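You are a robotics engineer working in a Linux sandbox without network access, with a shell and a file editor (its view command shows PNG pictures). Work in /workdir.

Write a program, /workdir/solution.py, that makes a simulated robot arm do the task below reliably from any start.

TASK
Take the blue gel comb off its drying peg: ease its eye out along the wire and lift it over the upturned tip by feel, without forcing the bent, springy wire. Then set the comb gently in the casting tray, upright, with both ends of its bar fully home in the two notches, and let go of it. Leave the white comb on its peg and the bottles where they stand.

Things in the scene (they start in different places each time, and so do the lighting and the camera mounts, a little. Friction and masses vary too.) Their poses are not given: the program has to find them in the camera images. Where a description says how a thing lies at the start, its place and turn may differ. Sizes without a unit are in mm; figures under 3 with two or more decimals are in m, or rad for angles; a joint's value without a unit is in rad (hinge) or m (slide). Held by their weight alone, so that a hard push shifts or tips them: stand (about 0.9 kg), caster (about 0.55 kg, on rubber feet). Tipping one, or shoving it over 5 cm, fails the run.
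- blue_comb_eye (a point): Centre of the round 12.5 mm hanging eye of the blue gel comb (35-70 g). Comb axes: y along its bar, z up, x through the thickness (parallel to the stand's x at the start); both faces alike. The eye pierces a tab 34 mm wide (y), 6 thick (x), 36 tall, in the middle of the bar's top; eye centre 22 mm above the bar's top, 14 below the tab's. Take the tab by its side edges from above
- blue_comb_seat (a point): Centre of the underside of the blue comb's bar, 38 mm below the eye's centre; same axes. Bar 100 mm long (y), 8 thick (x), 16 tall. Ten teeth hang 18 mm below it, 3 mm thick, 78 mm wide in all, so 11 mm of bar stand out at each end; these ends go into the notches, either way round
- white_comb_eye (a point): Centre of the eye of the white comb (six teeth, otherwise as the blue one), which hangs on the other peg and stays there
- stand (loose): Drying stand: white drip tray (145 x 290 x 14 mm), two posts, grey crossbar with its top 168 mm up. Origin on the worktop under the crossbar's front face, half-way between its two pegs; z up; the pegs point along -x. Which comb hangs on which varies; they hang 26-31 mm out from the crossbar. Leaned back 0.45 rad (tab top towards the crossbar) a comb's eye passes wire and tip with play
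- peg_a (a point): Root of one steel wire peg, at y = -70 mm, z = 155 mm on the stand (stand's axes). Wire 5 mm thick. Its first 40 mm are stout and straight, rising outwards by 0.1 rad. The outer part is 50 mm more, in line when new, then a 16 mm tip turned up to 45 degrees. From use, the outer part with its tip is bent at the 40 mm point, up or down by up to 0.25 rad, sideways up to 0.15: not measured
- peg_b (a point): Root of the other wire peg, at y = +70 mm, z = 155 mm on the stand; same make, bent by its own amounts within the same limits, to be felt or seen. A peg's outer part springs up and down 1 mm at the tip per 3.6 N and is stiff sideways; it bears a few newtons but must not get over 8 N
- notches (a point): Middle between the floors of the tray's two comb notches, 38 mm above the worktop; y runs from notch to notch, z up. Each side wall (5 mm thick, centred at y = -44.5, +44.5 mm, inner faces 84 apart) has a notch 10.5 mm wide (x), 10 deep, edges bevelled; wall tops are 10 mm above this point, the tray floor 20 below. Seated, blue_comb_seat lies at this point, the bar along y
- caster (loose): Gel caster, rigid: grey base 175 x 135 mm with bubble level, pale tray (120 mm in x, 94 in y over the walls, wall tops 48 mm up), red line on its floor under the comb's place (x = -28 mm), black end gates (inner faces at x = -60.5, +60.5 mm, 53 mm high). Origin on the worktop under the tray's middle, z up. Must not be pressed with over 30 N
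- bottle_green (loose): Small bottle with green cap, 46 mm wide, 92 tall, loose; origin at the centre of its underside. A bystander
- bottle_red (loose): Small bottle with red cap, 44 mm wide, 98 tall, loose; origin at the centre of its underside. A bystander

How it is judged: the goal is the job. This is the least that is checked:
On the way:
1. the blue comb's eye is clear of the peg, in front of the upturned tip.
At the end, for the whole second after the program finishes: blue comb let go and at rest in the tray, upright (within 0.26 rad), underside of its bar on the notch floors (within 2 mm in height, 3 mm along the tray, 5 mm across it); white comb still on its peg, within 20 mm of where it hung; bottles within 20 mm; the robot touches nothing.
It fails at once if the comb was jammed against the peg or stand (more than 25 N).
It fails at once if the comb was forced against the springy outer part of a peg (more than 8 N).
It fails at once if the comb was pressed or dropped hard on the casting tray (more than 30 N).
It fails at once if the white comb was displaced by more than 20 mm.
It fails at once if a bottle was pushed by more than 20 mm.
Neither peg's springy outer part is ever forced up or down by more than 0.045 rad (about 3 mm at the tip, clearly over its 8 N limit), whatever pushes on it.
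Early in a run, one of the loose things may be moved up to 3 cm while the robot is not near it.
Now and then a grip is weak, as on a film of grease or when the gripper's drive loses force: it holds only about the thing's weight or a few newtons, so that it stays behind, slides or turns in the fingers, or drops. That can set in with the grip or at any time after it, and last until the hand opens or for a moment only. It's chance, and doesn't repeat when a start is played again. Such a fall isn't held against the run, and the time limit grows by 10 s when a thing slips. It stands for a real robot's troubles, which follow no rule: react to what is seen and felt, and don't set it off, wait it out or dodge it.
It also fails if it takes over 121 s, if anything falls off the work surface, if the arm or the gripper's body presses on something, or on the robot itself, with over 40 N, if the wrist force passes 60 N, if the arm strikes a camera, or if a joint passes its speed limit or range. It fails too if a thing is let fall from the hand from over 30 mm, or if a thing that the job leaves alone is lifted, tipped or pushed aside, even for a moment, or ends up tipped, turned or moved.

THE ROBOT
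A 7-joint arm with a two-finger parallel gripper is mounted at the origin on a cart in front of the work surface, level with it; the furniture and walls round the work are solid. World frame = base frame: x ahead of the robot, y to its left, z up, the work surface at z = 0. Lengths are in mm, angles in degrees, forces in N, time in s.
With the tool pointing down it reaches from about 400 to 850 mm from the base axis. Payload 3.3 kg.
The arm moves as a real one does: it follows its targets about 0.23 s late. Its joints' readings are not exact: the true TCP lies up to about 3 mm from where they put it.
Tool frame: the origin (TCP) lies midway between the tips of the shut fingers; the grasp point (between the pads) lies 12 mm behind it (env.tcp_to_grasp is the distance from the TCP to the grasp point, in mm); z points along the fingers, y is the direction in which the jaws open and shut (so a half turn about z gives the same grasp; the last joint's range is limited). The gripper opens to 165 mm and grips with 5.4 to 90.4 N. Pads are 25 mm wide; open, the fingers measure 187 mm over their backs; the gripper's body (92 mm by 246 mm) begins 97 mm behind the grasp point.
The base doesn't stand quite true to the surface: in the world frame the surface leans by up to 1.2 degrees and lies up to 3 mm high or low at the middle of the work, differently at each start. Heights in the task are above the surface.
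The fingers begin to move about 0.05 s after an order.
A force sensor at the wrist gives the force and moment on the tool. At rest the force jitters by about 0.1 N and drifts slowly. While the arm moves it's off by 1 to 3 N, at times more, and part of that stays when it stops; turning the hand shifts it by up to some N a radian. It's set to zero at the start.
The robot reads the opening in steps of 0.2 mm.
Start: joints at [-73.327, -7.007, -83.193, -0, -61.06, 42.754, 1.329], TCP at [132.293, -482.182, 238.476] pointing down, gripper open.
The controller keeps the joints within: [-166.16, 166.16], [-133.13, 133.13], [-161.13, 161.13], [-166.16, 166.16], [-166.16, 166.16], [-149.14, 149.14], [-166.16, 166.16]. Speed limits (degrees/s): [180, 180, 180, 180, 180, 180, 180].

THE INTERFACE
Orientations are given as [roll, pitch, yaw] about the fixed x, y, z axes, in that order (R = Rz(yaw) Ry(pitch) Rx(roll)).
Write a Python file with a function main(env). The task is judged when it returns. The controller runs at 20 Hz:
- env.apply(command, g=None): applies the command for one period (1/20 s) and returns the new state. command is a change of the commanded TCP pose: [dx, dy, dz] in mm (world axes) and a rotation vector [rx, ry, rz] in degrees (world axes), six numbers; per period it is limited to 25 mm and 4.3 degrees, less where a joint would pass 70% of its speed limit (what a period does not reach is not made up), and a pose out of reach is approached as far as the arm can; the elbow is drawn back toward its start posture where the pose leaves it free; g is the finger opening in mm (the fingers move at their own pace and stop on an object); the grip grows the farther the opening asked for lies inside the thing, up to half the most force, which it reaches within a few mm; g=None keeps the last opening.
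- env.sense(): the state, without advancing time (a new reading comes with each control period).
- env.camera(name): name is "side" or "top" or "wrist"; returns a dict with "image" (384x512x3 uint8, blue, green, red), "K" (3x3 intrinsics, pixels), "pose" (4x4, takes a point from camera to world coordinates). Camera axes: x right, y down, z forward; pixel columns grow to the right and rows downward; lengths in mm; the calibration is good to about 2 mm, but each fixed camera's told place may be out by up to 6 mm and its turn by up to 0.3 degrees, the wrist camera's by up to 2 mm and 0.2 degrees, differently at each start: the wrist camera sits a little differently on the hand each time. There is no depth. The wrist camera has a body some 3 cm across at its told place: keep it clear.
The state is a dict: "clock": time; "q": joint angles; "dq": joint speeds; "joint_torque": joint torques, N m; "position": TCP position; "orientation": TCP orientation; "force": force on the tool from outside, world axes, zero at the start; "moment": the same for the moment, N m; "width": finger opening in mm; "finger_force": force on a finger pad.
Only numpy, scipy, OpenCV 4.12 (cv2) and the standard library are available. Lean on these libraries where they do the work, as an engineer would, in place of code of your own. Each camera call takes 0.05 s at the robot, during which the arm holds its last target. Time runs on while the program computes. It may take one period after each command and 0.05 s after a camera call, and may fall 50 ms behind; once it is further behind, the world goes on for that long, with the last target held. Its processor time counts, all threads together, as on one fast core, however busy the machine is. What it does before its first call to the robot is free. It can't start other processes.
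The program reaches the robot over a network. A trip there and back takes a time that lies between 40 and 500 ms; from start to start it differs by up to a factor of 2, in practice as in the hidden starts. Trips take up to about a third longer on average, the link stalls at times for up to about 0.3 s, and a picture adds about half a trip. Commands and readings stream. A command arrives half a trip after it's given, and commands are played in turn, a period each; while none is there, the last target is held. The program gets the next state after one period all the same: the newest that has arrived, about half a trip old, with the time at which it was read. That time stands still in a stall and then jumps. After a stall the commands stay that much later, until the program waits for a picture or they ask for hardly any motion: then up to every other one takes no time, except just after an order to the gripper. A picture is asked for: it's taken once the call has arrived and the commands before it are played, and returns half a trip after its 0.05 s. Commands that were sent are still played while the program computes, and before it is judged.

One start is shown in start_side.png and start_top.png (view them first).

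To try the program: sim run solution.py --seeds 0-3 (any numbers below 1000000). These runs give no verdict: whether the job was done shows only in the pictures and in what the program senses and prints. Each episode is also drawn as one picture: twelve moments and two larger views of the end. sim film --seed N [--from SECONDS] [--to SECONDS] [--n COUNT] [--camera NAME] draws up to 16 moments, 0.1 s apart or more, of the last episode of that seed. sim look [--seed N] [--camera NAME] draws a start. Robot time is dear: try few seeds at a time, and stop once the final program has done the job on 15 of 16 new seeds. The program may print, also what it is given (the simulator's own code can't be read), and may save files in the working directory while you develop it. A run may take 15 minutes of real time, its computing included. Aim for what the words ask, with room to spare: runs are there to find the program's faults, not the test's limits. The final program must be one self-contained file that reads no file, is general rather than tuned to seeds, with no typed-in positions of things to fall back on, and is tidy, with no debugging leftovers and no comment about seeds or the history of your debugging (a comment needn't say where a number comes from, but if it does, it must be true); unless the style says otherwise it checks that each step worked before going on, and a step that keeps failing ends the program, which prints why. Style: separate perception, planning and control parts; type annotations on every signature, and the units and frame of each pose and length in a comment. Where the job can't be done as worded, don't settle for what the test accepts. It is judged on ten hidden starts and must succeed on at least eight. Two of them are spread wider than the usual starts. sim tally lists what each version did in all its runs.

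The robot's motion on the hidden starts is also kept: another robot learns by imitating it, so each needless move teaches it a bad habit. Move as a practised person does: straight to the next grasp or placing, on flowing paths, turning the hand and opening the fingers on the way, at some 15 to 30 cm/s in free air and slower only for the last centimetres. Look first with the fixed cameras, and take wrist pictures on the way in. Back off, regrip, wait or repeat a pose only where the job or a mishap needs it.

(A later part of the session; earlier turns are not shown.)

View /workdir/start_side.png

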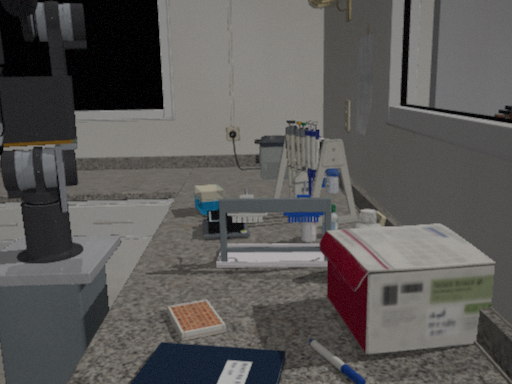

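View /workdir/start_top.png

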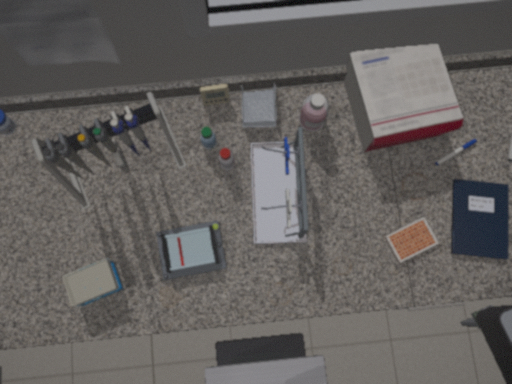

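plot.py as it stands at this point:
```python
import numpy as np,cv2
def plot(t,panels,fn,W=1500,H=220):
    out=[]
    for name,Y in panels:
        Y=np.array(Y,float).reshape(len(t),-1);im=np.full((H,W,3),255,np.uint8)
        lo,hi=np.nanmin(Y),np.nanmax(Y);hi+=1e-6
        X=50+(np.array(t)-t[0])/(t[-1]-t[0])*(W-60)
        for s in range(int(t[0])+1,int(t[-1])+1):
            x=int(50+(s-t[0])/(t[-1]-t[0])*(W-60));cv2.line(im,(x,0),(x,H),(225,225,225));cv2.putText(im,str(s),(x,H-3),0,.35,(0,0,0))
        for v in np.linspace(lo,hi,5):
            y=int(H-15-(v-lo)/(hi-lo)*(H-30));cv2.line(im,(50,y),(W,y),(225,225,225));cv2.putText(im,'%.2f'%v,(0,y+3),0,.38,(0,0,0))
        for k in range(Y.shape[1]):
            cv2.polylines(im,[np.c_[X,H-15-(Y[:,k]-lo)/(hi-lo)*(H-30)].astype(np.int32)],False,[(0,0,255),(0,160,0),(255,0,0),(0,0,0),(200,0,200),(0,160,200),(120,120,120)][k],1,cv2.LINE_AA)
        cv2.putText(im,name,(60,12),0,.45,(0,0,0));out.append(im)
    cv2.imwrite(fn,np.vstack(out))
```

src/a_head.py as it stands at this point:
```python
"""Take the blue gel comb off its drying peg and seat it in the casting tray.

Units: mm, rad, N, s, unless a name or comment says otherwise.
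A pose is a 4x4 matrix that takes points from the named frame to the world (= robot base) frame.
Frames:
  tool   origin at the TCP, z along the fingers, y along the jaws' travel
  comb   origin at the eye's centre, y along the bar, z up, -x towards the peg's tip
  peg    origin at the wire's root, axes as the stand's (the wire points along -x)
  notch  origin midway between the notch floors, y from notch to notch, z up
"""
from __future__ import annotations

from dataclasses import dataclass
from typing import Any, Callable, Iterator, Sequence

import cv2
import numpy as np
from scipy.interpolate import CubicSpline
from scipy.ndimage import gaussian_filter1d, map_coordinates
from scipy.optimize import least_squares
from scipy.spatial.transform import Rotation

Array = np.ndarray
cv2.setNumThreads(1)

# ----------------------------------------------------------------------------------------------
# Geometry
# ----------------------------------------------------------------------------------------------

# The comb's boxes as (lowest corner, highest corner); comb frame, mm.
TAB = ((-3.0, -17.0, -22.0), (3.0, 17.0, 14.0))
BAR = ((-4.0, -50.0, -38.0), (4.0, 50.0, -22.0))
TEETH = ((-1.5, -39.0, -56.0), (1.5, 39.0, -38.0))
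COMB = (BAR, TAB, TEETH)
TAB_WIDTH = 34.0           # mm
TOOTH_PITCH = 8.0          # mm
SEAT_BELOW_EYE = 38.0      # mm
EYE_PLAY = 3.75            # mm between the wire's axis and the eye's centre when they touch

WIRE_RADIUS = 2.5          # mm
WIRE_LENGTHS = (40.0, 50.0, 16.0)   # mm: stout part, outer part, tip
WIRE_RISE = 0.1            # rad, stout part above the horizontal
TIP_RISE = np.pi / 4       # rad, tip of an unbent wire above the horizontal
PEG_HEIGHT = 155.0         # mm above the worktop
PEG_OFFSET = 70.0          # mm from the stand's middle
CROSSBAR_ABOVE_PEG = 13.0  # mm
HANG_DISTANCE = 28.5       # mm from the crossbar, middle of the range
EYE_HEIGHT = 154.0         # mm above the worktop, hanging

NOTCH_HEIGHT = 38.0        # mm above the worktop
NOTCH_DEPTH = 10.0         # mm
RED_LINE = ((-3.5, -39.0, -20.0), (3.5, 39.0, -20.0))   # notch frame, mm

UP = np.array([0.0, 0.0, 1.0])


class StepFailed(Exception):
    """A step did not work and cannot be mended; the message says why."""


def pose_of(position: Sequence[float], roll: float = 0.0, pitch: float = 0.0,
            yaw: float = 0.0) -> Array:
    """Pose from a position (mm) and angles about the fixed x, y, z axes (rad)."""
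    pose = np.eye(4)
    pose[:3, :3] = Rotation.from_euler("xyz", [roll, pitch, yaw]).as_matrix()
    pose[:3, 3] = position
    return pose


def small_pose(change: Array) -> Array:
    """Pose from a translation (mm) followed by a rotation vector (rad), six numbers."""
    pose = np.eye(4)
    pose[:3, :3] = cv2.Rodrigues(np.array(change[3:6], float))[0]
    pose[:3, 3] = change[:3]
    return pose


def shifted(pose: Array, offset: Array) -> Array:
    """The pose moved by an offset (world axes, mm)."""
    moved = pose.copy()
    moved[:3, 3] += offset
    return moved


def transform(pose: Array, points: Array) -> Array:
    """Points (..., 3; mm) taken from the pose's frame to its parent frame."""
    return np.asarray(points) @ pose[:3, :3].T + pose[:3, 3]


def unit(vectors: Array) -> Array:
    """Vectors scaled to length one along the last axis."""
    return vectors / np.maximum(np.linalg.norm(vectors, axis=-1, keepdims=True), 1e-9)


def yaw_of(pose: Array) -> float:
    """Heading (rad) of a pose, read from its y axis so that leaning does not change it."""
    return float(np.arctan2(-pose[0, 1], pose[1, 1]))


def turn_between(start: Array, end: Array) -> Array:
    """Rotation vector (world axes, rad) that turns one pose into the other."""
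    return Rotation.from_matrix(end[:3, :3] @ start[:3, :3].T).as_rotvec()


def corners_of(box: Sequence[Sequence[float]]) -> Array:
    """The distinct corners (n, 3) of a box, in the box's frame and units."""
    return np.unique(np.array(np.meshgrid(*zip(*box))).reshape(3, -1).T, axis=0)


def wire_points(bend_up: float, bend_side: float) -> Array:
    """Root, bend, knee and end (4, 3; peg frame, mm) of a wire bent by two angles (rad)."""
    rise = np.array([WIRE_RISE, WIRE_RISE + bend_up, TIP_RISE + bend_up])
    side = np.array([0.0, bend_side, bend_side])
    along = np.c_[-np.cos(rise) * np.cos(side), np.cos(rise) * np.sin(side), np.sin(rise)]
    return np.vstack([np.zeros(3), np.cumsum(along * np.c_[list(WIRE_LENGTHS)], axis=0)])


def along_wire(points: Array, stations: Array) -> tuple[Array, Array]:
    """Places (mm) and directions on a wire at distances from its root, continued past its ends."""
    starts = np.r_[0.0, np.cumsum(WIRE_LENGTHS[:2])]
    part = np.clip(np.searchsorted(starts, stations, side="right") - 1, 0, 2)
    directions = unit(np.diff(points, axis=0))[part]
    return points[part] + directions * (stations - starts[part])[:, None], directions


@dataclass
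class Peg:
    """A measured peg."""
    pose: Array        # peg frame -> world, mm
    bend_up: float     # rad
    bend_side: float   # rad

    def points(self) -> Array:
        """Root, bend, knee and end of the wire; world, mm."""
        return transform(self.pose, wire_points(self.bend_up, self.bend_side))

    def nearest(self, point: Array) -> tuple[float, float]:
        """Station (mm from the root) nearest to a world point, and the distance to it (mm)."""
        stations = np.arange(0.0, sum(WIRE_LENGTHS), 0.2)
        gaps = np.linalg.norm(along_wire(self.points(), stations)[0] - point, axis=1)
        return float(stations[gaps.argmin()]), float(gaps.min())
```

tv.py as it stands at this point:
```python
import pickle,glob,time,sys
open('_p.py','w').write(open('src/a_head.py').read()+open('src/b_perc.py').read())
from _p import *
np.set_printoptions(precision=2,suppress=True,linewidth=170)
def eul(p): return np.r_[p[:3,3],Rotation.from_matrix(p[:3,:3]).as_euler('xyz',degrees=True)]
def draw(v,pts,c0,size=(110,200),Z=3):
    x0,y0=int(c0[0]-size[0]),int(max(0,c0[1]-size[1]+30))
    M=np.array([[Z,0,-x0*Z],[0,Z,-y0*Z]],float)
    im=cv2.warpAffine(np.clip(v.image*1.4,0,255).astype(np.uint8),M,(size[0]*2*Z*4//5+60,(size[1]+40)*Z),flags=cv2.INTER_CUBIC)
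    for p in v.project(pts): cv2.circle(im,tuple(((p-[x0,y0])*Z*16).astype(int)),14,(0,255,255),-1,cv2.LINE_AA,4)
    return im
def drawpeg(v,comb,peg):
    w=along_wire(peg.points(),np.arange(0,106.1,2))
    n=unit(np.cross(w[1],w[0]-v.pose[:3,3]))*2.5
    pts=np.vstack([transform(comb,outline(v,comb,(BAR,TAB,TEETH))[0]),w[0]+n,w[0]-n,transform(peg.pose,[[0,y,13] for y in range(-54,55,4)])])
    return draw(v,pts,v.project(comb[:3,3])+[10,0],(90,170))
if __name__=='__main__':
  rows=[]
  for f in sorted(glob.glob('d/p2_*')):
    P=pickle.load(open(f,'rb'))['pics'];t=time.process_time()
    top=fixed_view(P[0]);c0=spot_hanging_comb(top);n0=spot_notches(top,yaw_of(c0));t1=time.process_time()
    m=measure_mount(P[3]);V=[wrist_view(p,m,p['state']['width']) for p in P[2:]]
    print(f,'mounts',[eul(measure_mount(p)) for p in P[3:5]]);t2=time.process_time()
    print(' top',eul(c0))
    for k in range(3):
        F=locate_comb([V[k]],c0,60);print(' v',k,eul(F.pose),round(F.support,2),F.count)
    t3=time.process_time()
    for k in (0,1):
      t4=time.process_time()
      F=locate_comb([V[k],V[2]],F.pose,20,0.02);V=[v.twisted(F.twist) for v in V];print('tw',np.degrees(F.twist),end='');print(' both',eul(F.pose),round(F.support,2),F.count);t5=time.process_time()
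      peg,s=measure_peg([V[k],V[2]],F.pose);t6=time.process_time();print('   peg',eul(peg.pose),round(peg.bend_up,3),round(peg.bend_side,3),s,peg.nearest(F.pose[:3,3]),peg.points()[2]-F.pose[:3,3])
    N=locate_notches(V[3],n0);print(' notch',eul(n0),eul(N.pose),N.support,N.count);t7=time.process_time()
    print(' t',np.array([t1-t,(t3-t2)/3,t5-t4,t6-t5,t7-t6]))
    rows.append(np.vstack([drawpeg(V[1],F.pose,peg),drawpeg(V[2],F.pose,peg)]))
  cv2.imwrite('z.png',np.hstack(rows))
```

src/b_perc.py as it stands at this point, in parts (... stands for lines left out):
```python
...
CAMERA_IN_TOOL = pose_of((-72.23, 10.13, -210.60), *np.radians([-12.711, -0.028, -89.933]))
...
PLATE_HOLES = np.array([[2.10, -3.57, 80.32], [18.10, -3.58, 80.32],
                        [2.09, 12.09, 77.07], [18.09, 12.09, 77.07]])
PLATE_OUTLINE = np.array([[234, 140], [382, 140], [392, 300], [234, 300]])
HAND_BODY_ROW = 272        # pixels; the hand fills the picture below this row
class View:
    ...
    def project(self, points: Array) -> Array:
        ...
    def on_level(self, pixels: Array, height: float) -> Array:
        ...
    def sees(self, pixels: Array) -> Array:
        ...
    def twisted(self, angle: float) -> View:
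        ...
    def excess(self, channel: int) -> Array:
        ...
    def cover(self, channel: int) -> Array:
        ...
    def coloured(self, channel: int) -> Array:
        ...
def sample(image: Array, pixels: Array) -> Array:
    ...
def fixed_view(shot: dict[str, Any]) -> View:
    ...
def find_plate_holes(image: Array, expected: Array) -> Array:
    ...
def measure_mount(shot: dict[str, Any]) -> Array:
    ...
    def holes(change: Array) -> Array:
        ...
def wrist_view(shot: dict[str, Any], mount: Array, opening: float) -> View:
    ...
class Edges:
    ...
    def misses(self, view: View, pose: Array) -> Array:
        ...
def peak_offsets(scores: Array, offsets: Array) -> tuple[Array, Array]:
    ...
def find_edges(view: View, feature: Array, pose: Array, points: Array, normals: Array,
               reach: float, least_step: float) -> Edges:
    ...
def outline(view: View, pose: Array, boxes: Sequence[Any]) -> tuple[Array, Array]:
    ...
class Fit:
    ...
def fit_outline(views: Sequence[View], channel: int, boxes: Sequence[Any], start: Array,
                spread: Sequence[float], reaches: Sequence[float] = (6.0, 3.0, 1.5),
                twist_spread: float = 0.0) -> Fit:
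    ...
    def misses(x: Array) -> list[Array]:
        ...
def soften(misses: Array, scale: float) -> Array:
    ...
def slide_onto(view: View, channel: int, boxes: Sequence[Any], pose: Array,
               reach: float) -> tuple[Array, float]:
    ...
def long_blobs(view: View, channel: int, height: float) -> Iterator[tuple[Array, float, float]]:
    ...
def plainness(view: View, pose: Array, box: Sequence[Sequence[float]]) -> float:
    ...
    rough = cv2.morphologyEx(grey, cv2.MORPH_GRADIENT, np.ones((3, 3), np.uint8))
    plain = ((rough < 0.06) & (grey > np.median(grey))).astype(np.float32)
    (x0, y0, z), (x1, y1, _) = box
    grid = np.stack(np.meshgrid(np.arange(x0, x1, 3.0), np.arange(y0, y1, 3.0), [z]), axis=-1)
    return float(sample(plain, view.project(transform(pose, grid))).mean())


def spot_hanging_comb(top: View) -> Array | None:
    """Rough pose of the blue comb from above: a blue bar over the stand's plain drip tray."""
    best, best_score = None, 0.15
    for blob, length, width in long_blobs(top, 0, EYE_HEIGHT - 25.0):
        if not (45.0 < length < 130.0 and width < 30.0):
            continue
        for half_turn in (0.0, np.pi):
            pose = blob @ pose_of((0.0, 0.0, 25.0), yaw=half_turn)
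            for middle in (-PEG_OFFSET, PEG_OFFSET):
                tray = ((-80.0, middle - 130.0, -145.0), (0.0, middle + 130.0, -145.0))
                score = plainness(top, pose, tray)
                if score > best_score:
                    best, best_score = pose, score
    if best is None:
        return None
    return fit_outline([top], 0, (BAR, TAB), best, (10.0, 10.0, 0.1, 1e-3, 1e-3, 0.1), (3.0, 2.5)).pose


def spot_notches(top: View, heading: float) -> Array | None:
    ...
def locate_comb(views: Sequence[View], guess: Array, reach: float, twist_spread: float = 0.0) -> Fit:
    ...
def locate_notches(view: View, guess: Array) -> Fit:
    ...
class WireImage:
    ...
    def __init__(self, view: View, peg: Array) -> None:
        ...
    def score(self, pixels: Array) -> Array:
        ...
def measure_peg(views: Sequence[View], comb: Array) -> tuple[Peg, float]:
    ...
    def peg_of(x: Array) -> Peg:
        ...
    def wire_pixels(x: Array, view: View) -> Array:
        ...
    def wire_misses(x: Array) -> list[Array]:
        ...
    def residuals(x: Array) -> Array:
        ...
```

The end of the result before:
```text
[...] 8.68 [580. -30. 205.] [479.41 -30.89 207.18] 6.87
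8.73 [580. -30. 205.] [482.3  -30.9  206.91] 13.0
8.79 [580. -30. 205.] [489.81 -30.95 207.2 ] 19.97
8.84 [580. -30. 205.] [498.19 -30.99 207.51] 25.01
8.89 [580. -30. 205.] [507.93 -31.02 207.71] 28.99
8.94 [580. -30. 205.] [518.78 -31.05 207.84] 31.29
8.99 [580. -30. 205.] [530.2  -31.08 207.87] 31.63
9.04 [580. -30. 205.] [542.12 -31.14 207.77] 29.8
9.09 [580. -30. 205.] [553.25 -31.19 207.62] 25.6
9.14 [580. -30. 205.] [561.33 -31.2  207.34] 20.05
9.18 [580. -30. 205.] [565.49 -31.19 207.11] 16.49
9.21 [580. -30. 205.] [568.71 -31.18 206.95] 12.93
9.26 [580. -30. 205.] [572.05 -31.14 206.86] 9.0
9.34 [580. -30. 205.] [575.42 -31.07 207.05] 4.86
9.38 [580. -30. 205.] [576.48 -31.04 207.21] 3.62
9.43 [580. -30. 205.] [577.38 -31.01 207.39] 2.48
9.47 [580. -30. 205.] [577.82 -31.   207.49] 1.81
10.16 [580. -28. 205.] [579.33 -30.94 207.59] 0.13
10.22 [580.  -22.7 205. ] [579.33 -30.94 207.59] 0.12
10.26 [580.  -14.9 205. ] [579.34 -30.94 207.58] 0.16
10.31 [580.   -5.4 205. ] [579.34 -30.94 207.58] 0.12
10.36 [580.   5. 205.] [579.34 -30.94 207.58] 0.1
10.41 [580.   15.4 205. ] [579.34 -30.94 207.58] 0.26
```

```bash
cd /workdir; cat > src/c_plan.py <<'E'
# ----------------------------------------------------------------------------------------------
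# Planning
# ----------------------------------------------------------------------------------------------

PERIOD = 0.05              # s
FREE_SPEED = 260.0         # mm/s
ACCELERATION = 600.0       # mm/s^2
TURN_RADIUS = 200.0        # mm of travel that one radian of turning counts as
GRIP = pose_of((0.0, 0.0, -13.0), roll=np.pi)   # comb frame in the tool frame when held as meant
HAND_DOWN = pose_of((0.0, 0.0, 0.0), roll=np.pi)
CLEAR_STATION = sum(WIRE_LENGTHS) + 13.0        # mm along the wire where the eye is well clear


def tool_for(comb: Array, grip: Array = GRIP) -> Array:
    """Tool pose that puts the comb at a pose, given the comb's pose in the tool frame."""
    return comb @ np.linalg.inv(grip)


def hand_over(thing: Array, offset: Sequence[float]) -> Array:
    """Tool pose pointing down, lined up with a thing, at an offset (its levelled axes, mm)."""
    return pose_of(thing[:3, 3], yaw=yaw_of(thing)) @ pose_of(offset) @ HAND_DOWN


def smoothstep(share: Array) -> Array:
    """Smooth rise from 0 to 1 as the share goes from 0 to 1."""
    share = np.clip(share, 0.0, 1.0)
    return share * share * (3.0 - 2.0 * share)


def flowing_path(start: Array, end: Array, via: Sequence[Array] = (), arrive: float = FREE_SPEED,
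                 turn: Array | None = None, turned_by: float = 1.0) -> list[Array]:
    """Tool poses, one per period, along a Bezier curve drawn towards the via points (world, mm).
    The last 12 mm go at `arrive` (mm/s). The hand makes `turn` (rotation vector, rad; the shortest
    by default) within the first `turned_by` share of the way."""
    turn = turn_between(start, end) if turn is None else turn
    controls = np.array([start[:3, 3], *via, end[:3, 3]])
    shares = np.linspace(0.0, 1.0, 300)
    places = BPoly(controls[:, None, :], [0.0, 1.0])(shares)
    steps = np.linalg.norm(np.diff(places, axis=0), axis=1) + 1e-6
    covered = np.r_[0.0, np.cumsum(steps)]
    turned = np.minimum(covered / covered[-1] / turned_by, 1.0)
    turned = turned if turned_by == 1.0 else smoothstep(turned)
    steps = np.maximum(steps, np.diff(turned) * np.linalg.norm(turn) * TURN_RADIUS)
    done = np.r_[0.0, np.cumsum(steps)]
    left = done[-1] - done
    speed = np.minimum.reduce([np.full(len(done), FREE_SPEED),
                               np.sqrt(2.0 * ACCELERATION * np.minimum(done, left)),
                               np.sqrt(arrive ** 2 + ACCELERATION * np.maximum(left - 12.0, 0.0))])
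    times = np.r_[0.0, np.cumsum(2.0 * steps / (speed[1:] + speed[:-1]))]
    ticks = np.linspace(0.0, times[-1], int(times[-1] / PERIOD) + 2)[1:]
    poses = np.tile(np.eye(4), (len(ticks), 1, 1))
    poses[:, :3, 3] = np.transpose([np.interp(ticks, times, axis) for axis in places.T])
    poses[:, :3, :3] = (Rotation.from_rotvec(np.outer(np.interp(ticks, times, turned), turn)).as_matrix()
                        @ start[:3, :3])
    return list(poses)


def turn_within_range(start: Array, end: Array, last_joint: float) -> tuple[Array, float]:
    """The turn about the vertical (rotation vector, rad) between two downward tool poses that
    keeps the last joint nearest to its middle, and that joint's angle afterwards (rad).
    `last_joint` is its angle at the start (rad)."""
    def bearing(pose: Array) -> float:
        return float(np.arctan2(pose[1, 3], pose[0, 3]))

    unturned = last_joint + bearing(end) - bearing(start)
    joint = (unturned - (yaw_of(end) - yaw_of(start)) + np.pi) % (2.0 * np.pi) - np.pi
    return UP * (unturned - joint), joint


@dataclass
class WirePath:
    """The comb's way off its peg, as a function of the station (mm from the wire's root)."""
    first: float          # station where it hangs, mm
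    curve: CubicSpline    # station -> eye (world, mm) and roll, pitch, yaw (rad)

    def pose(self, station: float) -> Array:
        """The comb's pose at a station."""
        values = self.curve(station)
        return pose_of(values[:3], *values[3:])

    def speed(self, station: float) -> float:
        """Pace (mm/s): easing off the rest, slowest round the knee, quickening once past the end."""
        knee, end = sum(WIRE_LENGTHS[:2]), sum(WIRE_LENGTHS)
        pace = np.interp(station, [knee - 14.0, knee - 5.0, end - 2.0, end + 6.0, CLEAR_STATION],
                         [22.0, 12.0, 14.0, 22.0, 45.0])
        return float(min(pace, 4.0 + 2.0 * (station - self.first)))


def plan_wire_path(peg: Peg, comb: Array) -> WirePath:
    """Lift the eye until the wire runs through its middle and keep it there, leaning the comb back
    so that at the knee it stands midway between the outer part and the tip."""
    first = peg.nearest(transform(comb, [0.0, 0.0, EYE_PLAY]))[0]
    stations = np.arange(first - 10.0, CLEAR_STATION + 10.0, 0.5)
    eyes = gaussian_filter1d(along_wire(peg.points(), stations)[0], 3.0, axis=0, mode="nearest")
    at_rest = np.array([np.interp(first, stations, axis) for axis in eyes.T])
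    lifted = 1.0 - np.clip(1.0 - (stations - first) / 6.0, 0.0, 1.0) ** 2
    eyes += np.outer(1.0 - lifted, comb[:3, 3] - at_rest)

    knee = sum(WIRE_LENGTHS[:2])
    roll, pitch, yaw = Rotation.from_matrix(comb[:3, :3]).as_euler("xyz")
    lean = peg.bend_up + (WIRE_RISE + TIP_RISE) / 2
    swing = (yaw_of(peg.pose) - peg.bend_side - yaw + np.pi) % (2.0 * np.pi) - np.pi
    begin = max(first, WIRE_LENGTHS[0] - 4.0)
    leaning = smoothstep((stations - begin) / max(knee - begin, 8.0))
    swinging = smoothstep((stations - begin) / 30.0)
    angles = np.c_[np.full(len(stations), roll), pitch + (lean - pitch) * leaning, yaw + swing * swinging]
    return WirePath(first, CubicSpline(stations, np.c_[eyes, angles]))


E
cat > src/d_arm.py <<'E'
# ----------------------------------------------------------------------------------------------
# Control
# ----------------------------------------------------------------------------------------------

class Arm:
    """Streams tool poses to the robot and keeps its readings."""

    def __init__(self, env: Any) -> None:
        self.env = env
        self.state: dict[str, Any] = env.sense()
        self.twist = 0.0                     # rad; the hand's turn about z beyond its reading
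        self.pose = self.reading()           # commanded tool pose, world, mm
        self.opening = float(self.state["width"])   # commanded, mm
        self.mount: Array | None = None      # wrist camera's true frame in its told frame, mm
        self.first_turn = self.pose[:3, :3].copy()
        self.sensor_bias = np.zeros(3)       # N, tool axes; turns with the hand
        self.zero = np.zeros(3)              # N, world axes

    def reading(self) -> Array:
        """The tool's pose by the latest reading; world, mm."""
        pose = pose_of(self.state["position"], *np.radians(self.state["orientation"]))
        return pose @ pose_of((0.0, 0.0, 0.0), yaw=self.twist)

    def force(self) -> Array:
        """Force on the tool since the last tare; world axes, N."""
        turned = self.reading()[:3, :3] - self.first_turn
        return np.asarray(self.state["force"]) - turned @ self.sensor_bias - self.zero

    def step(self, pose: Array, opening: float | None = None) -> None:
        """Command a tool pose and a finger opening (mm) for one period."""
        command = np.r_[pose[:3, 3] - self.pose[:3, 3], np.degrees(turn_between(self.pose, pose))]
        order = None if opening is None or opening == self.opening else float(opening)
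        self.state = self.env.apply(command, order)
        self.pose, self.opening = pose, self.opening if order is None else order

    def follow(self, path: Sequence[Array], opening: float | None = None) -> None:
        """Play a path, bringing the fingers to an opening (mm) during its first half."""
        before = self.opening
        for count, pose in enumerate(path, 1):
            share = min(2.0 * count / len(path), 1.0)
            self.step(pose, None if opening is None else before + (opening - before) * share)

    def settle(self) -> None:
        """Hold still until the arm has caught up, and take its reading as the commanded pose."""
        for _ in range(60):
            self.step(self.pose)
            near = np.linalg.norm(self.reading()[:3, 3] - self.pose[:3, 3]) < 6.0
            if near and np.abs(self.state["dq"]).max() < 0.35:
                self.pose = self.reading()
                return
        raise StepFailed("the arm does not reach the pose it was sent to")

    def tare(self) -> None:
        """Zero the force. With the hand free, the reading also tells the sensor's own bias."""
        turned = self.reading()[:3, :3] - self.first_turn
        self.sensor_bias = np.linalg.solve(turned.T @ turned + 0.05 * np.eye(3),
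                                           turned.T @ np.asarray(self.state["force"]))
        self.zero = self.zero + self.force()

    def correct_twist(self, change: float) -> None:
        """Take in a measured misreading (rad) of the hand's turn about its z."""
        self.twist += change
        self.pose = self.pose @ pose_of((0.0, 0.0, 0.0), yaw=change)

    def look(self, name: str = "wrist") -> View:
        """Take a picture."""
        shot = self.env.camera(name)
        self.state = self.env.sense()
        if name != "wrist":
            return fixed_view(shot)
        if self.mount is None:
            self.mount = measure_mount(shot)
        return wrist_view(shot, self.mount, float(self.state["width"])).twisted(self.twist)


E
sed -i 's/from scipy.interpolate import CubicSpline/from scipy.interpolate import BPoly, CubicSpline/' src/a_head.py
cat > rec.py <<'E'

import pickle as _pk,time as _tm
np.set_printoptions(precision=2,suppress=True,linewidth=170)
def eul(p): return np.r_[p[:3,3],Rotation.from_matrix(p[:3,:3]).as_euler('xyz',degrees=True)]
class Rec:
    def __init__(s,env): s.env=env;s.log=[];s.pics=[];s.tcp_to_grasp=env.tcp_to_grasp;s.cum=np.zeros(3)
    def sense(s): return s.env.sense()
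    def apply(s,c,g=None):
        st=s.env.apply(c,g);s.cum=s.cum+c[:3];s.log.append((s.cum,g,st));return st
    def camera(s,n):
        c=s.env.camera(n);c['name']=n;c['state']=s.env.sense();s.pics.append(c);return c
_main=main
def main(env):
    r=Rec(env)
    try: _main(r)
    finally:
        n='d/r_%d.pkl'%(_tm.time()*10%1e7);_pk.dump(dict(log=r.log,pics=r.pics),open(n,'wb'));print(n)
E
cat > exp1.py <<'E'
def main(env):
    arm=Arm(env);top=arm.look('top');c=spot_hanging_comb(top);n0=spot_notches(top,yaw_of(c))
    v1=hand_over(c,(38,-105,126));turn,j=turn_within_range(arm.pose,v1,np.radians(arm.state['q'][6]));print(turn,j)
    arm.follow(flowing_path(arm.pose,v1,turn=turn));A=arm.look();F=locate_comb([A],c,60);print(eul(F.pose),F.support,F.count)
    arm.follow(flowing_path(arm.pose,hand_over(F.pose,(32,60,42))));B=arm.look()
    F=locate_comb([A,B],F.pose,20,0.02);print(eul(F.pose),F.support,F.count,np.degrees(F.twist))
    arm.correct_twist(F.twist);peg,s=measure_peg([A.twisted(F.twist),B.twisted(F.twist)],F.pose);print(peg.bend_up,peg.bend_side,s)
    arm.settle();arm.tare();print('bias',arm.sensor_bias,arm.state['clock'])
    g=tool_for(F.pose)
    arm.follow(flowing_path(arm.pose,g,[transform(F.pose,[0,0,45]),transform(F.pose,[0,0,40])],50,turned_by=.7),50)
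    arm.settle();print(arm.pose[:3,3]-g[:3,3],arm.force());arm.tare()
    for w in np.r_[np.arange(48,35,-2.),np.repeat(np.arange(35,30,-.5),6)]:
        arm.step(arm.pose,w);print(w,round(arm.state['width'],1),round(arm.state['finger_force'],1),arm.force(),end=' | ')
    print()
    grip=np.linalg.inv(arm.pose)@F.pose
    P=plan_wire_path(peg,F.pose);s=P.first
    def probe():
        for _ in range(16): arm.step(arm.pose)
        p0=arm.pose.copy();r0=arm.reading();out=[];print('station',round(s,1),'f',arm.force())
        for ax in (P.pose(s)[:3,2],P.pose(s)[:3,1]):
            for sg in (1,-1):
                f0=arm.force();d=0;D=[]
                while d<6:
                    d+=0.05 if d>1 else .15;arm.step(shifted(p0,ax*sg*d))
                    D.append(((arm.reading()-r0)[:3,3]@ax*sg,-(arm.force()-f0)@ax*sg))
                    if D[-1][1]>.9: break
                out.append(round(D[-1][0],2))
                for _ in range(14): arm.step(p0);D.append(((arm.reading()-r0)[:3,3]@ax*sg,-(arm.force()-f0)@ax*sg))
                out.append(np.array(max(D,key=lambda x:x[1])))
        print('  up,down,+y,-y',out)
    for stop in (62,96,CLEAR_STATION):
        while s<stop:
            s+=P.speed(s)*PERIOD;arm.step(tool_for(P.pose(s),grip))
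        if stop<100: probe()
    v3=hand_over(n0,(68,0,87))
    arm.follow(flowing_path(arm.pose,v3,[transform(pose_of(arm.pose[:3,3],yaw=yaw_of(c)),[-60,0,10]),v3[:3,3]+[0,0,50]]))
    C=arm.look();N=locate_notches(C,n0);print(eul(N.pose),N.support,N.count)
    H=fit_outline([C],0,COMB,C.tool@grip,(2,.3,2,.005,.05,.005));print('in hand',eul(np.linalg.inv(C.tool)@H.pose),eul(grip),H.support,H.count)
    grip=np.linalg.inv(C.tool)@H.pose
    seat=tool_for(N.pose@pose_of((0,0,38)),grip);arm.settle()
    arm.follow(flowing_path(arm.pose,shifted(seat,UP*12),[seat[:3,3]+UP*60,seat[:3,3]+UP*50],30),33);arm.settle();arm.tare()
    for i in range(400):
        arm.step(shifted(arm.pose,-UP*.1))
        if arm.force()[2]>.7: print(round(arm.reading()[2,3]-seat[2,3],2),round(arm.pose[2,3]-seat[2,3],2),arm.force(),round(arm.state['finger_force'],1),end='|')
        if arm.force()[2]>10 or arm.pose[2,3]<seat[2,3]-14: break
    for w in np.arange(33,60,2.): arm.step(arm.pose,w);print(arm.force()[2].round(1),end=' ')
    arm.follow(flowing_path(arm.pose,v3,[seat[:3,3]+UP*60]));D=arm.look()
    F=locate_comb([D],N.pose@pose_of((0,0,38)),10);print('final',eul(np.linalg.inv(N.pose)@F.pose),F.support)
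E
cat src/[a-d]_*.py exp1.py rec.py > dev.py; sim run dev.py --seeds 6
```

```text
seed 6: ran (63.57 s, 0.51 s of it while the program computed)
  peaks (forces smoothed over 0.04 s; joint_speed as a share of its limit): {'wrist_N': 10.97, 'joint_speed': 0.28}
  printed:
    [0.   0.   2.81] -1.7309046660846918
    [611.05 -96.68 150.09  -1.16   3.14 -94.26] 0.968421052631579 92
    [607.97 -95.03 154.29  -0.38   2.98 -93.63] 0.9487179487179487 82 -0.605730674950107
    0.20492441993444024 0.08186164115178084 0.6153846153846154
    bias [ 1.22  1.11 -0.  ] 6.7083
    [ 1.41 -0.42  0.61] [-0.01  0.19  0.34]
    48.0 50.1 0.0 [0.21 0.1  0.02] | 46.0 50.1 0.0 [ 0.13  0.08 -0.19] | 44.0 50.1 0.0 [ 0.18 -0.02 -0.25] | 42.0 50.1 0.0 [ 0.18 -0.11 -0.07] | 40.0 50.1 0.0 [ 0.11 -0.14 -0.07] | 38.0 50.1 0.0 [ 0.18 -0.35 -0.22] | 36.0 50.1 0.0 [ 0.31 -0.35 -0.39] | 35.0 50.1 0.0 [ 0.3  -0.49 -0.34] | 35.0 50.1 0.0 [ 0.38 -0.39 -0.28] | 35.0 50.1 0.0 [ 0.28 -0.37 -0.34] | 35.0 50.1 0.0 [ 0.29 -0.63 -0.24] | 35.0 50.1 0.0 [ 0.13 -0.37 -0.2 ] | 35.0 49.4 0.0 [ 0.35 -0.43 -0.07] | 34.5 47.9 0.0 [ 0.25 -0.42 -0.13] | 34.5 46.1 0.0 [ 0.22 -0.29 -0.1 ] | 34.5 43.5 0.0 [ 0.27 -0.57 -0.12] | 34.5 43.0 0.0 [ 0.34 -0.37 -0.05] | 34.5 39.5 0.0 [ 0.18 -0.35 -0.23] | 34.5 39.0 0.0 [ 0.22 -0.4  -0.2 ] | 34.0 37.1 0.0 [ 0.06 -0.33 -0.25] | 34.0 35.7 0.0 [ 0.11 -0.31 -0.38] | 34.0 35.2 0.1 [ 0.14 -0.3  -0.12] | 34.0 35.0 0.0 [ 0.25 -0.2   0.02] | 34.0 35.0 0.0 [ 0.3  -0.26 -0.07] | 34.0 35.0 0.0 [ 0.39 -0.28  0.05] | 33.5 35.0 0.0 [ 0.28 -0.21 -0.18] | 33.5 34.8 0.0 [ 0.13 -0.37 -0.09] | 33.5 34.5 0.0 [ 0.   -0.35 -0.2 ] | 33.5 34.5 0.0 [ 0.08 -0.38 -0.08] | 33.5 34.5 0.0 [ 0.16 -0.19 -0.02] | 33.5 34.5 0.0 [ 0.16 -0.19 -0.02] | 33.0 34.5 0.0 [ 0.16 -0.19 -0.02] | 33.0 34.1 0.0 [-0.18 -0.45 -0.09] | 33.0 34.1 0.1 [-0.16 -0.31  0.01] | 33.0 34.1 0.5 [-0.02 -0.28 -0.13] | 33.0 34.1 0.6 [-0.05 -0.34  0.06] | 33.0 34.1 0.6 [-0.13 -0.26  0.02] | 32.5 34.1 0.6 [-0.13 -0.26  0.02] | 32.5 34.1 0.6 [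 0.01 -0.27  0.01] | 32.5 34.1 0.6 [-0.07 -0.25  0.23] | 32.5 33.8 9.4 [-0.19 -0.33  0.47] | 32.5 33.8 13.9 [-0.11 -0.21  0.45] | 32.5 33.8 14.0 [-0.09 -0.37  0.48] | 32.0 33.8 14.0 [-0.3  -0.36  0.53] | 32.0 33.6 23.9 [-0.25 -0.33  0.5 ] | 32.0 33.6 26.7 [-0.17 -0.49  0.6 ] | 32.0 33.6 27.8 [-0.13 -0.32  0.51] | 32.0 33.6 27.9 [-0.13 -0.33  0.48] | 32.0 33.6 28.0 [-0.15 -0.35  0.62] | 31.5 33.6 28.0 [-0.16 -0.47  0.55] | 31.5 33.6 28.0 [-0.2  -0.36  0.44] | 31.5 33.6 39.3 [-0.13 -0.35  0.75] | 31.5 33.4 41.3 [-0.04 -0.43  0.66] | 31.5 33.4 41.9 [-0.16 -0.43  0.59] | 31.5 33.4 41.9 [-0.02 -0.33  0.62] | 31.0 33.4 42.0 [-0.06 -0.4   0.76] | 31.0 33.4 45.2 [-0.07 -0.35  0.72] | 31.0 33.4 45.2 [-0.07 -0.3   0.87] | 31.0 33.4 45.2 [-0.13 -0.35  1.25] | 31.0 33.4 45.2 [-0.16 -0.44  1.22] | 31.0 33.4 45.2 [-0.13 -0.32  1.22] | 30.5 33.4 45.2 [-0.11 -0.41  1.22] | 30.5 33.4 45.2 [-0.15 -0.29  1.38] | 30.5 33.4 45.2 [-0.07 -0.31  1.33] | 30.5 33.4 45.2 [-0.07 -0.33  1.45] | 30.5 33.4 45.2 [-0.07 -0.33  1.45] | 30.5 33.4 45.2 [-0.07 -0.33  1.45] | 
    station 62.5 f [-0.43  0.14 -2.46]
      up,down,+y,-y [np.float64(0.57), array([0.57, 1.47]), np.float64(1.13), array([1.13, 1.1 ]), np.float64(0.5), array([0.5 , 0.95]), np.float64(2.48), array([2.56, 0.98])]
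    station 96.4 f [ 0.52  1.02 -2.9 ]
      up,down,+y,-y [np.float64(8.31), array([4.24, 0.48]), np.float64(-0.06), array([0.4 , 1.85]), np.float64(4.89), array([5.48, 1.47]), np.float64(-3.75), array([-1.14,  3.42])]
    [476.41 204.23  49.92  -0.     0.   -85.54] 1.0 74
    in hand [ -1.06   1.07  -9.39 179.99   3.7    0.01] [ -0.29   1.38 -12.37 179.77  -0.02  -0.02] 0.96 24
    -5.47 -6.7 [ 0.1  -0.39  0.77] 28.0|-5.54 -6.8 [ 0.17 -0.56  0.87] 28.0|-5.62 -6.9 [ 0.13 -0.63  1.08] 28.0|-5.69 -7.0 [-0.03 -0.56  1.32] 28.0|-5.77 -7.1 [-0.05 -0.75  1.77] 28.0|-5.87 -7.2 [-0.17 -0.59  1.82] 28.0|-5.97 -7.3 [-0.12 -0.62  2.1 ] 28.0|-6.07 -7.4 [-0.08 -0.6   2.51] 28.0|-6.09 -7.5 [-0.32 -0.63  1.64] 28.0|-7.81 -8.9 [ 0.34 -1.09  0.71] 28.0|-7.89 -9.0 [ 0.27 -1.11  0.88] 28.0|-10.26 -11.6 [ 0.29 -2.03  0.71] 28.0|-10.38 -11.7 [ 0.29 -2.03  0.79] 28.0|-10.8 -11.9 [ 0.52 -2.19  1.08] 28.0|-10.9 -12.0 [ 0.42 -2.24  0.79] 28.0|-10.99 -12.1 [ 0.55 -2.29  1.06] 28.0|-11.07 -12.2 [ 0.43 -2.39  1.05] 28.0|-11.15 -12.3 [ 0.37 -2.46  0.95] 28.0|-11.23 -12.4 [ 0.45 -2.24  1.12] 28.0|-11.26 -12.5 [ 0.39 -2.27  1.1 ] 28.0|-11.36 -12.6 [ 0.32 -2.63  1.09] 28.0|-11.47 -12.7 [ 0.22 -2.63  1.12] 28.0|-11.58 -12.8 [ 0.22 -2.59  1.13] 28.0|-11.64 -12.9 [ 0.34 -2.61  0.93] 28.0|-11.74 -13.0 [ 0.05 -2.78  0.98] 28.0|-11.84 -13.1 [ 0.25 -2.67  1.02] 28.0|-11.97 -13.2 [ 0.21 -2.8   1.81] 28.0|-12.0 -13.3 [ 0.28 -2.94  2.29] 28.0|-12.01 -13.4 [ 0.23 -3.11  2.44] 28.0|-12.01 -13.5 [ 0.23 -3.11  2.44] 28.0|-12.05 -13.6 [ 0.24 -2.86  2.73] 28.0|-12.09 -13.7 [ 0.22 -3.02  3.17] 28.0|-12.12 -13.8 [-0.14 -2.97  3.7 ] 28.0|-12.24 -13.9 [-0.08 -3.29  5.43] 28.0|-12.27 -14.0 [-0.04 -3.18  5.89] 28.0|6.4 6.7 7.2 7.5 8.0 8.2 8.7 9.0 9.1 9.4 9.7 10.2 10.7 3.8 final [-0.7   1.74 28.7  -1.22 -0.13 -0.16] 1.0
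    d/r_2140619.pkl
seed 6 drawn, picture: /workdir/pics/film_13_6.png
1 run
```

```bash
cd /workdir; cat > pl.py <<'E'
import pickle,sys,glob,numpy as np,cv2
from plot import plot
f=sys.argv[1] if len(sys.argv)>1 and sys.argv[1]!='-' else sorted(glob.glob('d/r_*'))[-1]
d=pickle.load(open(f,'rb'));L=d['log']
if len(sys.argv)>2: L=[l for l in L if float(sys.argv[2])<l[2]['clock']<float(sys.argv[3])]
t=[l[2]['clock'] for l in L];P=np.array([l[2]['position'] for l in L]);F=np.array([l[2]['force'] for l in L])
plot(t,[('F',F-F[0]),('pos',P-P[0]),('M',np.array([l[2]['moment'] for l in L])-L[0][2]['moment']),('speed',np.linalg.norm(np.diff([L[0][0]]+[l[0] for l in L],axis=0),axis=1)*20),('w,ff',[(min(l[2]['width'],60),l[2]['finger_force']) for l in L])],'p.png')
im=[p['image'] for p in d['pics'][1:]];im+= [im[0]*0]*(-len(im)%4)
cv2.imwrite('m.png',np.vstack([np.hstack(im[k:k+4]) for k in range(0,len(im),4)]))
E
python3 pl.py - 6 64
```

View /workdir/p.png

View /workdir/m.png

View /workdir/pics/film_13_6.png

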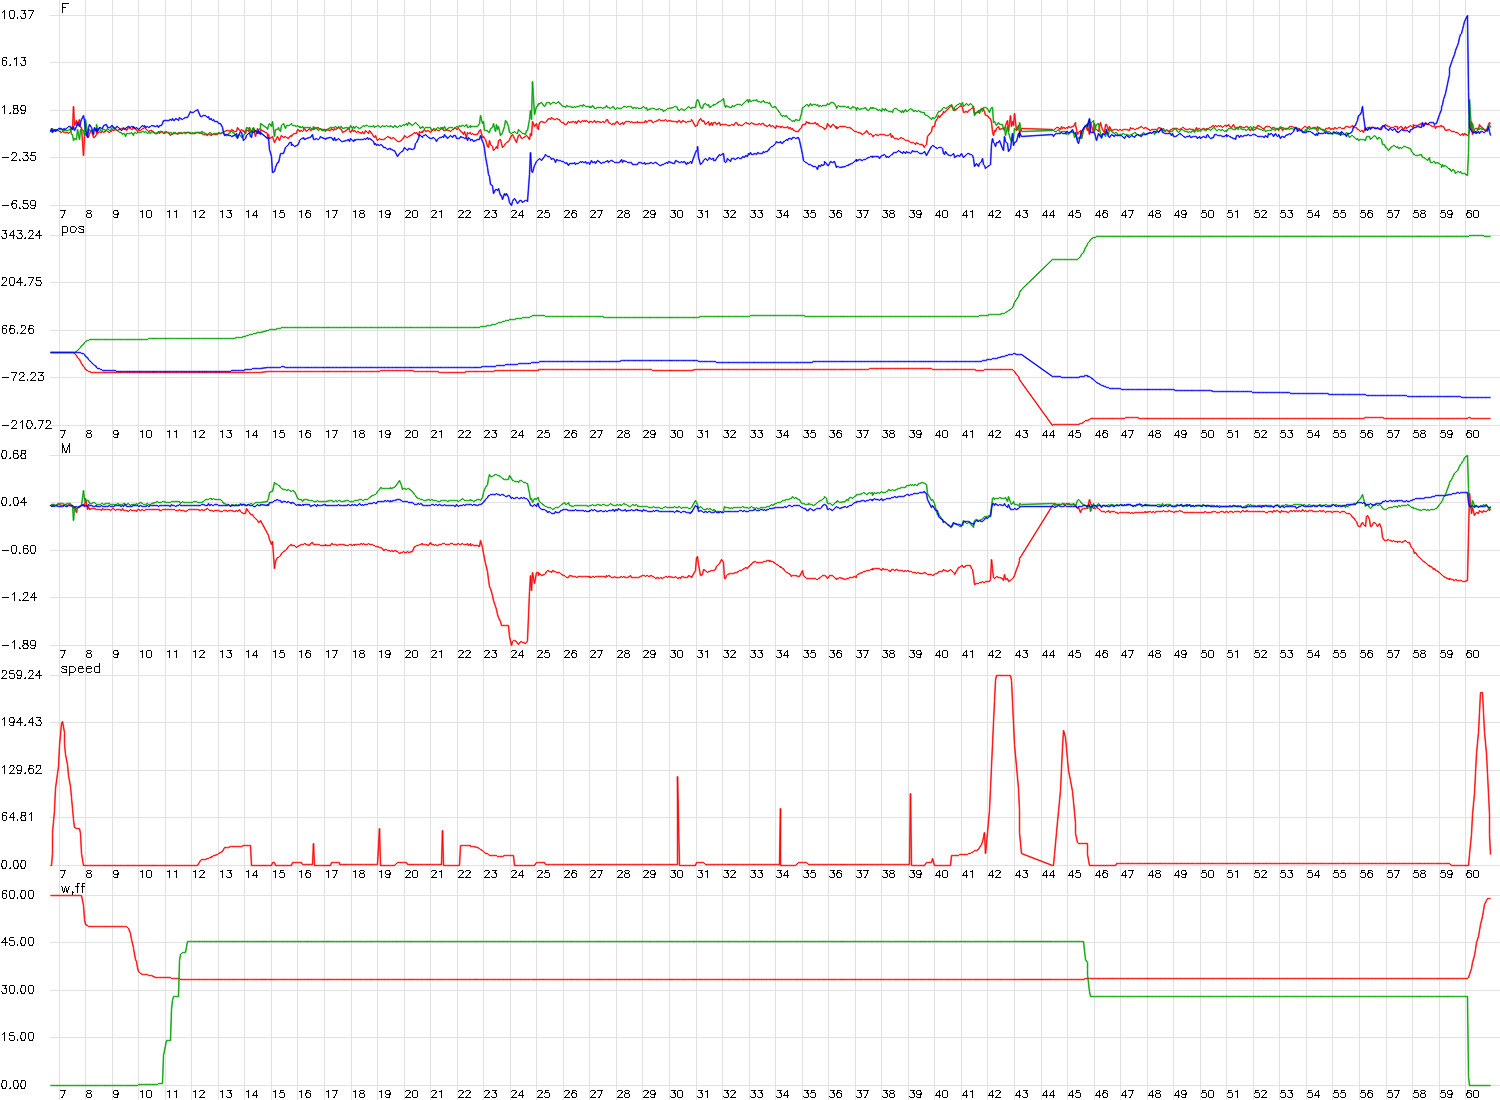

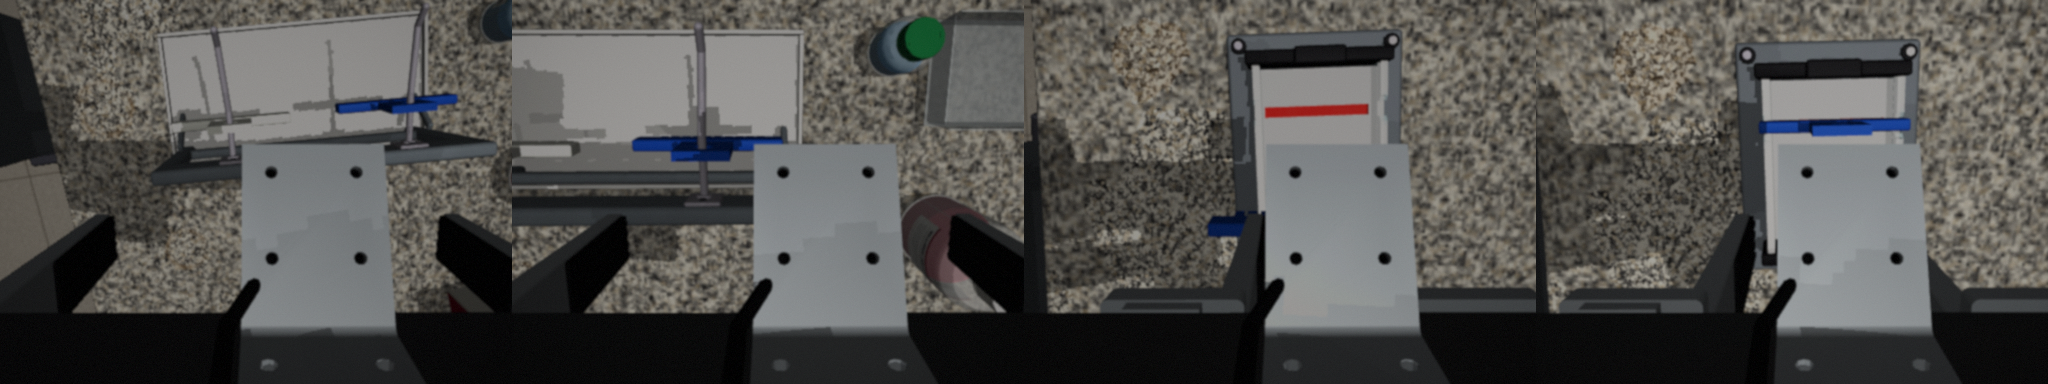

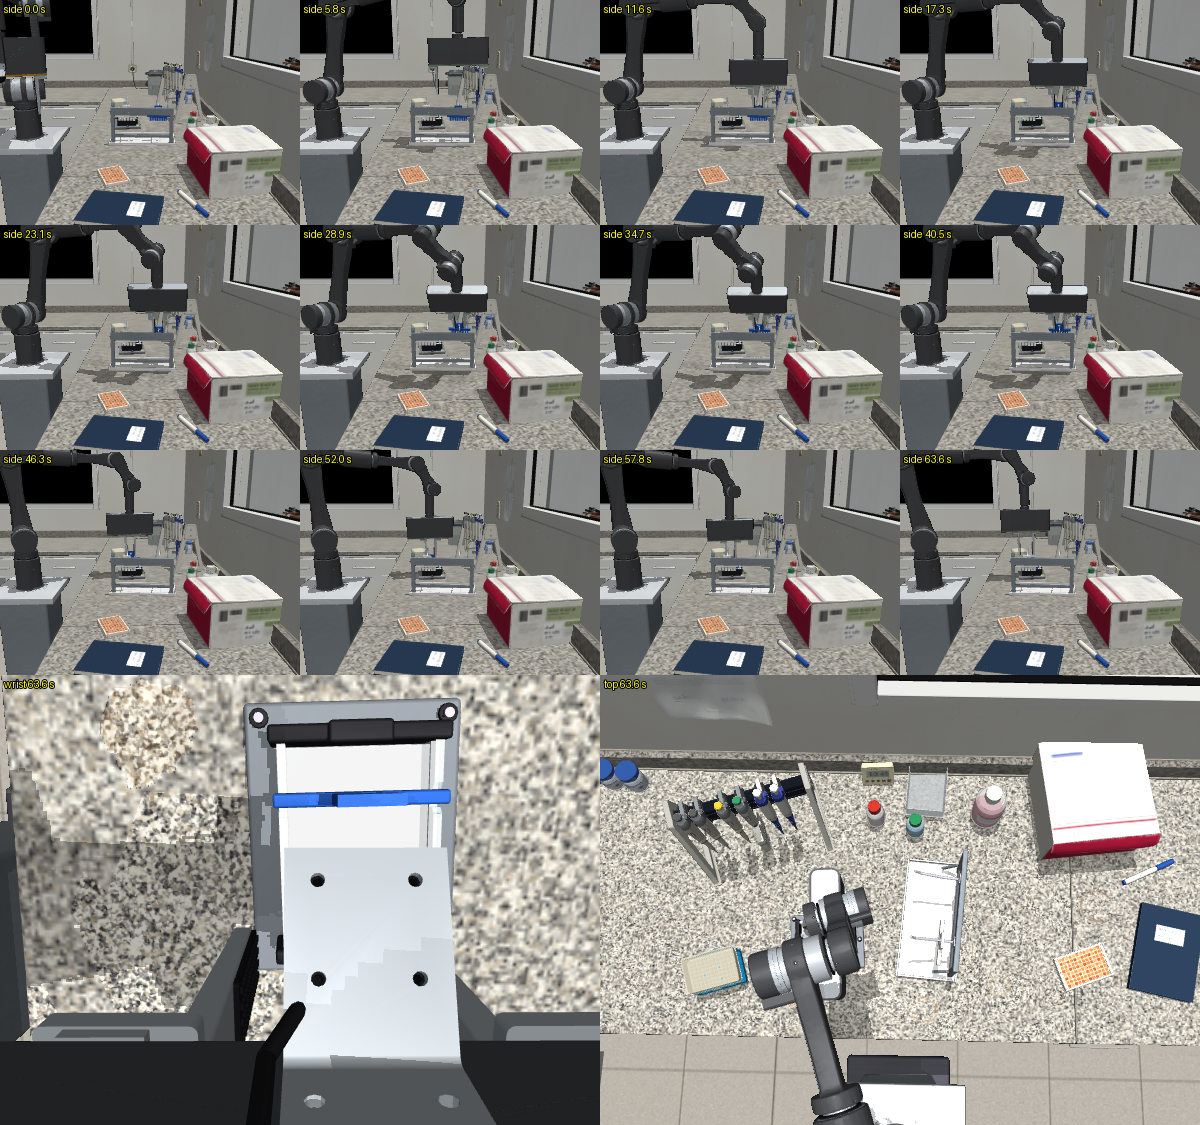

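```bash
cd /workdir; mv d/r_2140619.pkl d/exp1.pkl; python3 - <<'E'
s=open('src/a_head.py').read()
s=s.replace("((-3.5, -39.0, -20.0), (3.5, 39.0, -20.0))","((-3.5, -40.0, -20.0), (3.5, 40.0, -20.0))");open('src/a_head.py','w').write(s)
s=open('src/b_perc.py').read()
s=s.replace('''def spot_hanging_comb(top: View) -> Array | None:
    """Rough pose of the blue comb from above: a blue bar over the stand's plain drip tray."""''','''def spot_hanging_comb(top: View) -> tuple[Array, float] | None:
    """Rough pose of the blue comb from above, found as a blue bar over the stand's plain drip
    tray, and the y (comb frame, mm) of the stand's middle."""''')
s=s.replace("best, best_score = pose, score","best, best_score = (pose, middle), score")
s=s.replace("    return fit_outline([top], 0, (BAR, TAB), best, (10.0, 10.0, 0.1, 1e-3, 1e-3, 0.1), (3.0, 2.5)).pose","    fit = fit_outline([top], 0, (BAR, TAB), best[0], (10.0, 10.0, 0.1, 1e-3, 1e-3, 0.1), (3.0, 2.5))\n    return fit.pose, best[1]")
open('src/b_perc.py','w').write(s)
E
cat > exp2.py <<'E'
def main(env):
    arm=Arm(env);top=arm.look('top');c,mid=spot_hanging_comb(top)
    a,b=(-130,50) if mid>0 else (-70,80)
    v1=hand_over(c,(34,a,120));turn,j=turn_within_range(arm.pose,v1,np.radians(arm.state['q'][6]));print(mid,np.degrees(j))
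    arm.follow(flowing_path(arm.pose,v1,turn=turn));A=arm.look();F=locate_comb([A],c,60);print(eul(c),eul(F.pose),F.support,F.count)
    arm.follow(flowing_path(arm.pose,hand_over(F.pose,(22,b,42))));B=arm.look()
    arm.follow(flowing_path(arm.pose,hand_over(F.pose,(30,-70 if mid>0 else -25,35))));B=arm.look()
E
cat src/[a-d]_*.py exp2.py rec.py > dev.py; sim run dev.py --seeds 2-2 | grep -v picture;  sim run dev.py --seeds 5-6 | grep -v picture; sim run dev.py --seeds 20-25 | grep -v picture
```

```text
seed 2: ran (8.87 s, 0.13 s of it while the program computed)
  peaks (forces smoothed over 0.04 s; joint_speed as a share of its limit): {'wrist_N': 1.79, 'joint_speed': 0.26}
  printed:
    -70.0 -89.87062657282337
    [ 661.1  -121.5   154.     -0.      0.   -102.23] [ 657.12 -122.01  147.42   -0.81    3.7  -102.27] 0.8854166666666666 85
    d/r_2141774.pkl
1 run
seed 5: ran (9.57 s, 0.11 s of it while the program computed)
  peaks (forces smoothed over 0.04 s; joint_speed as a share of its limit): {'wrist_N': 1.81, 'joint_speed': 0.29}
  printed:
    -70.0 -101.84167517916524
    [ 640.86 -179.61  154.     -0.      0.    -96.77] [ 645.8  -179.36  144.65   -0.6     3.93  -96.88] 0.9583333333333334 92
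    d/r_2141912.pkl
seed 6: ran (9.63 s, 0.11 s of it while the program computed)
  peaks (forces smoothed over 0.04 s; joint_speed as a share of its limit): {'wrist_N': 1.59, 'joint_speed': 0.27}
  printed:
    -70.0 -98.10914780013643
    [610.29 -98.9  154.    -0.     0.   -94.  ] [610.35 -96.29 150.67  -1.44   3.12 -94.33] 0.9896907216494846 96
    d/r_2141904.pkl
2 run
seed 20: ran (9.22 s, 0.11 s of it while the program computed)
  peaks (forces smoothed over 0.04 s; joint_speed as a share of its limit): {'wrist_N': 2.16, 'joint_speed': 0.29}
  printed:
    -70.0 -110.69362932851774
    [ 547.78 -153.75  154.     -0.      0.    -89.48] [ 550.56 -146.87  153.65   -0.34    2.29  -89.68] 0.9204545454545454 81
    d/r_2142072.pkl
seed 21: ran (8.65 s, 0.13 s of it while the program computed)
  peaks (forces smoothed over 0.04 s; joint_speed as a share of its limit): {'wrist_N': 1.59, 'joint_speed': 0.31}
  printed:
    -70.0 -103.63258577962459
    [ 624.08 -253.25  154.     -0.      0.   -101.52] [ 620.48 -256.21  152.22   -1.89    2.32 -102.07] 0.9565217391304348 66
    d/r_2142079.pkl
seed 22: ran (10.12 s, 0.16 s of it while the program computed)
  peaks (forces smoothed over 0.04 s; joint_speed as a share of its limit): {'wrist_N': 1.79, 'joint_speed': 0.31}
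  printed:
    70.0 -126.23198758700926
    [ 525.1  -222.02  154.     -0.      0.    -86.09] [ 530.4  -218.94  150.13   -0.92    2.51  -86.32] 0.9393939393939394 93
    d/r_2142088.pkl
seed 23: ran (9.71 s, 0.12 s of it while the program computed)
  peaks (forces smoothed over 0.04 s; joint_speed as a share of its limit): {'wrist_N': 2.62, 'joint_speed': 0.32}
  printed:
    70.0 -116.0613231121489
    [ 434.99 -238.16  154.     -0.      0.   -101.76] [ 438.37 -236.49  152.8     0.24    2.23 -101.88] 0.9702970297029703 98
    d/r_2142085.pkl
seed 24: ran (9.74 s, 0.06 s of it while the program computed)
  peaks (forces smoothed over 0.04 s; joint_speed as a share of its limit): {'wrist_N': 1.6, 'joint_speed': 0.31}
  printed:
    -70.0 -120.43954091850982
    [ 527.46 -245.76  154.     -0.      0.    -89.7 ] [ 536.53 -255.12  148.15   -0.68    3.61  -90.3 ] 0.9722222222222222 70
    d/r_2142177.pkl
seed 25: ran (8.35 s, 0.12 s of it while the program computed)
  peaks (forces smoothed over 0.04 s; joint_speed as a share of its limit): {'wrist_N': 1.79, 'joint_speed': 0.3}
  printed:
    -70.0 -102.53856157632619
    [ 643.35 -149.75  154.     -0.      0.    -93.56] [ 649.17 -149.29  148.48   -1.02    2.68  -94.43] 0.9690721649484536 94
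    d/r_2142176.pkl
6 run
```

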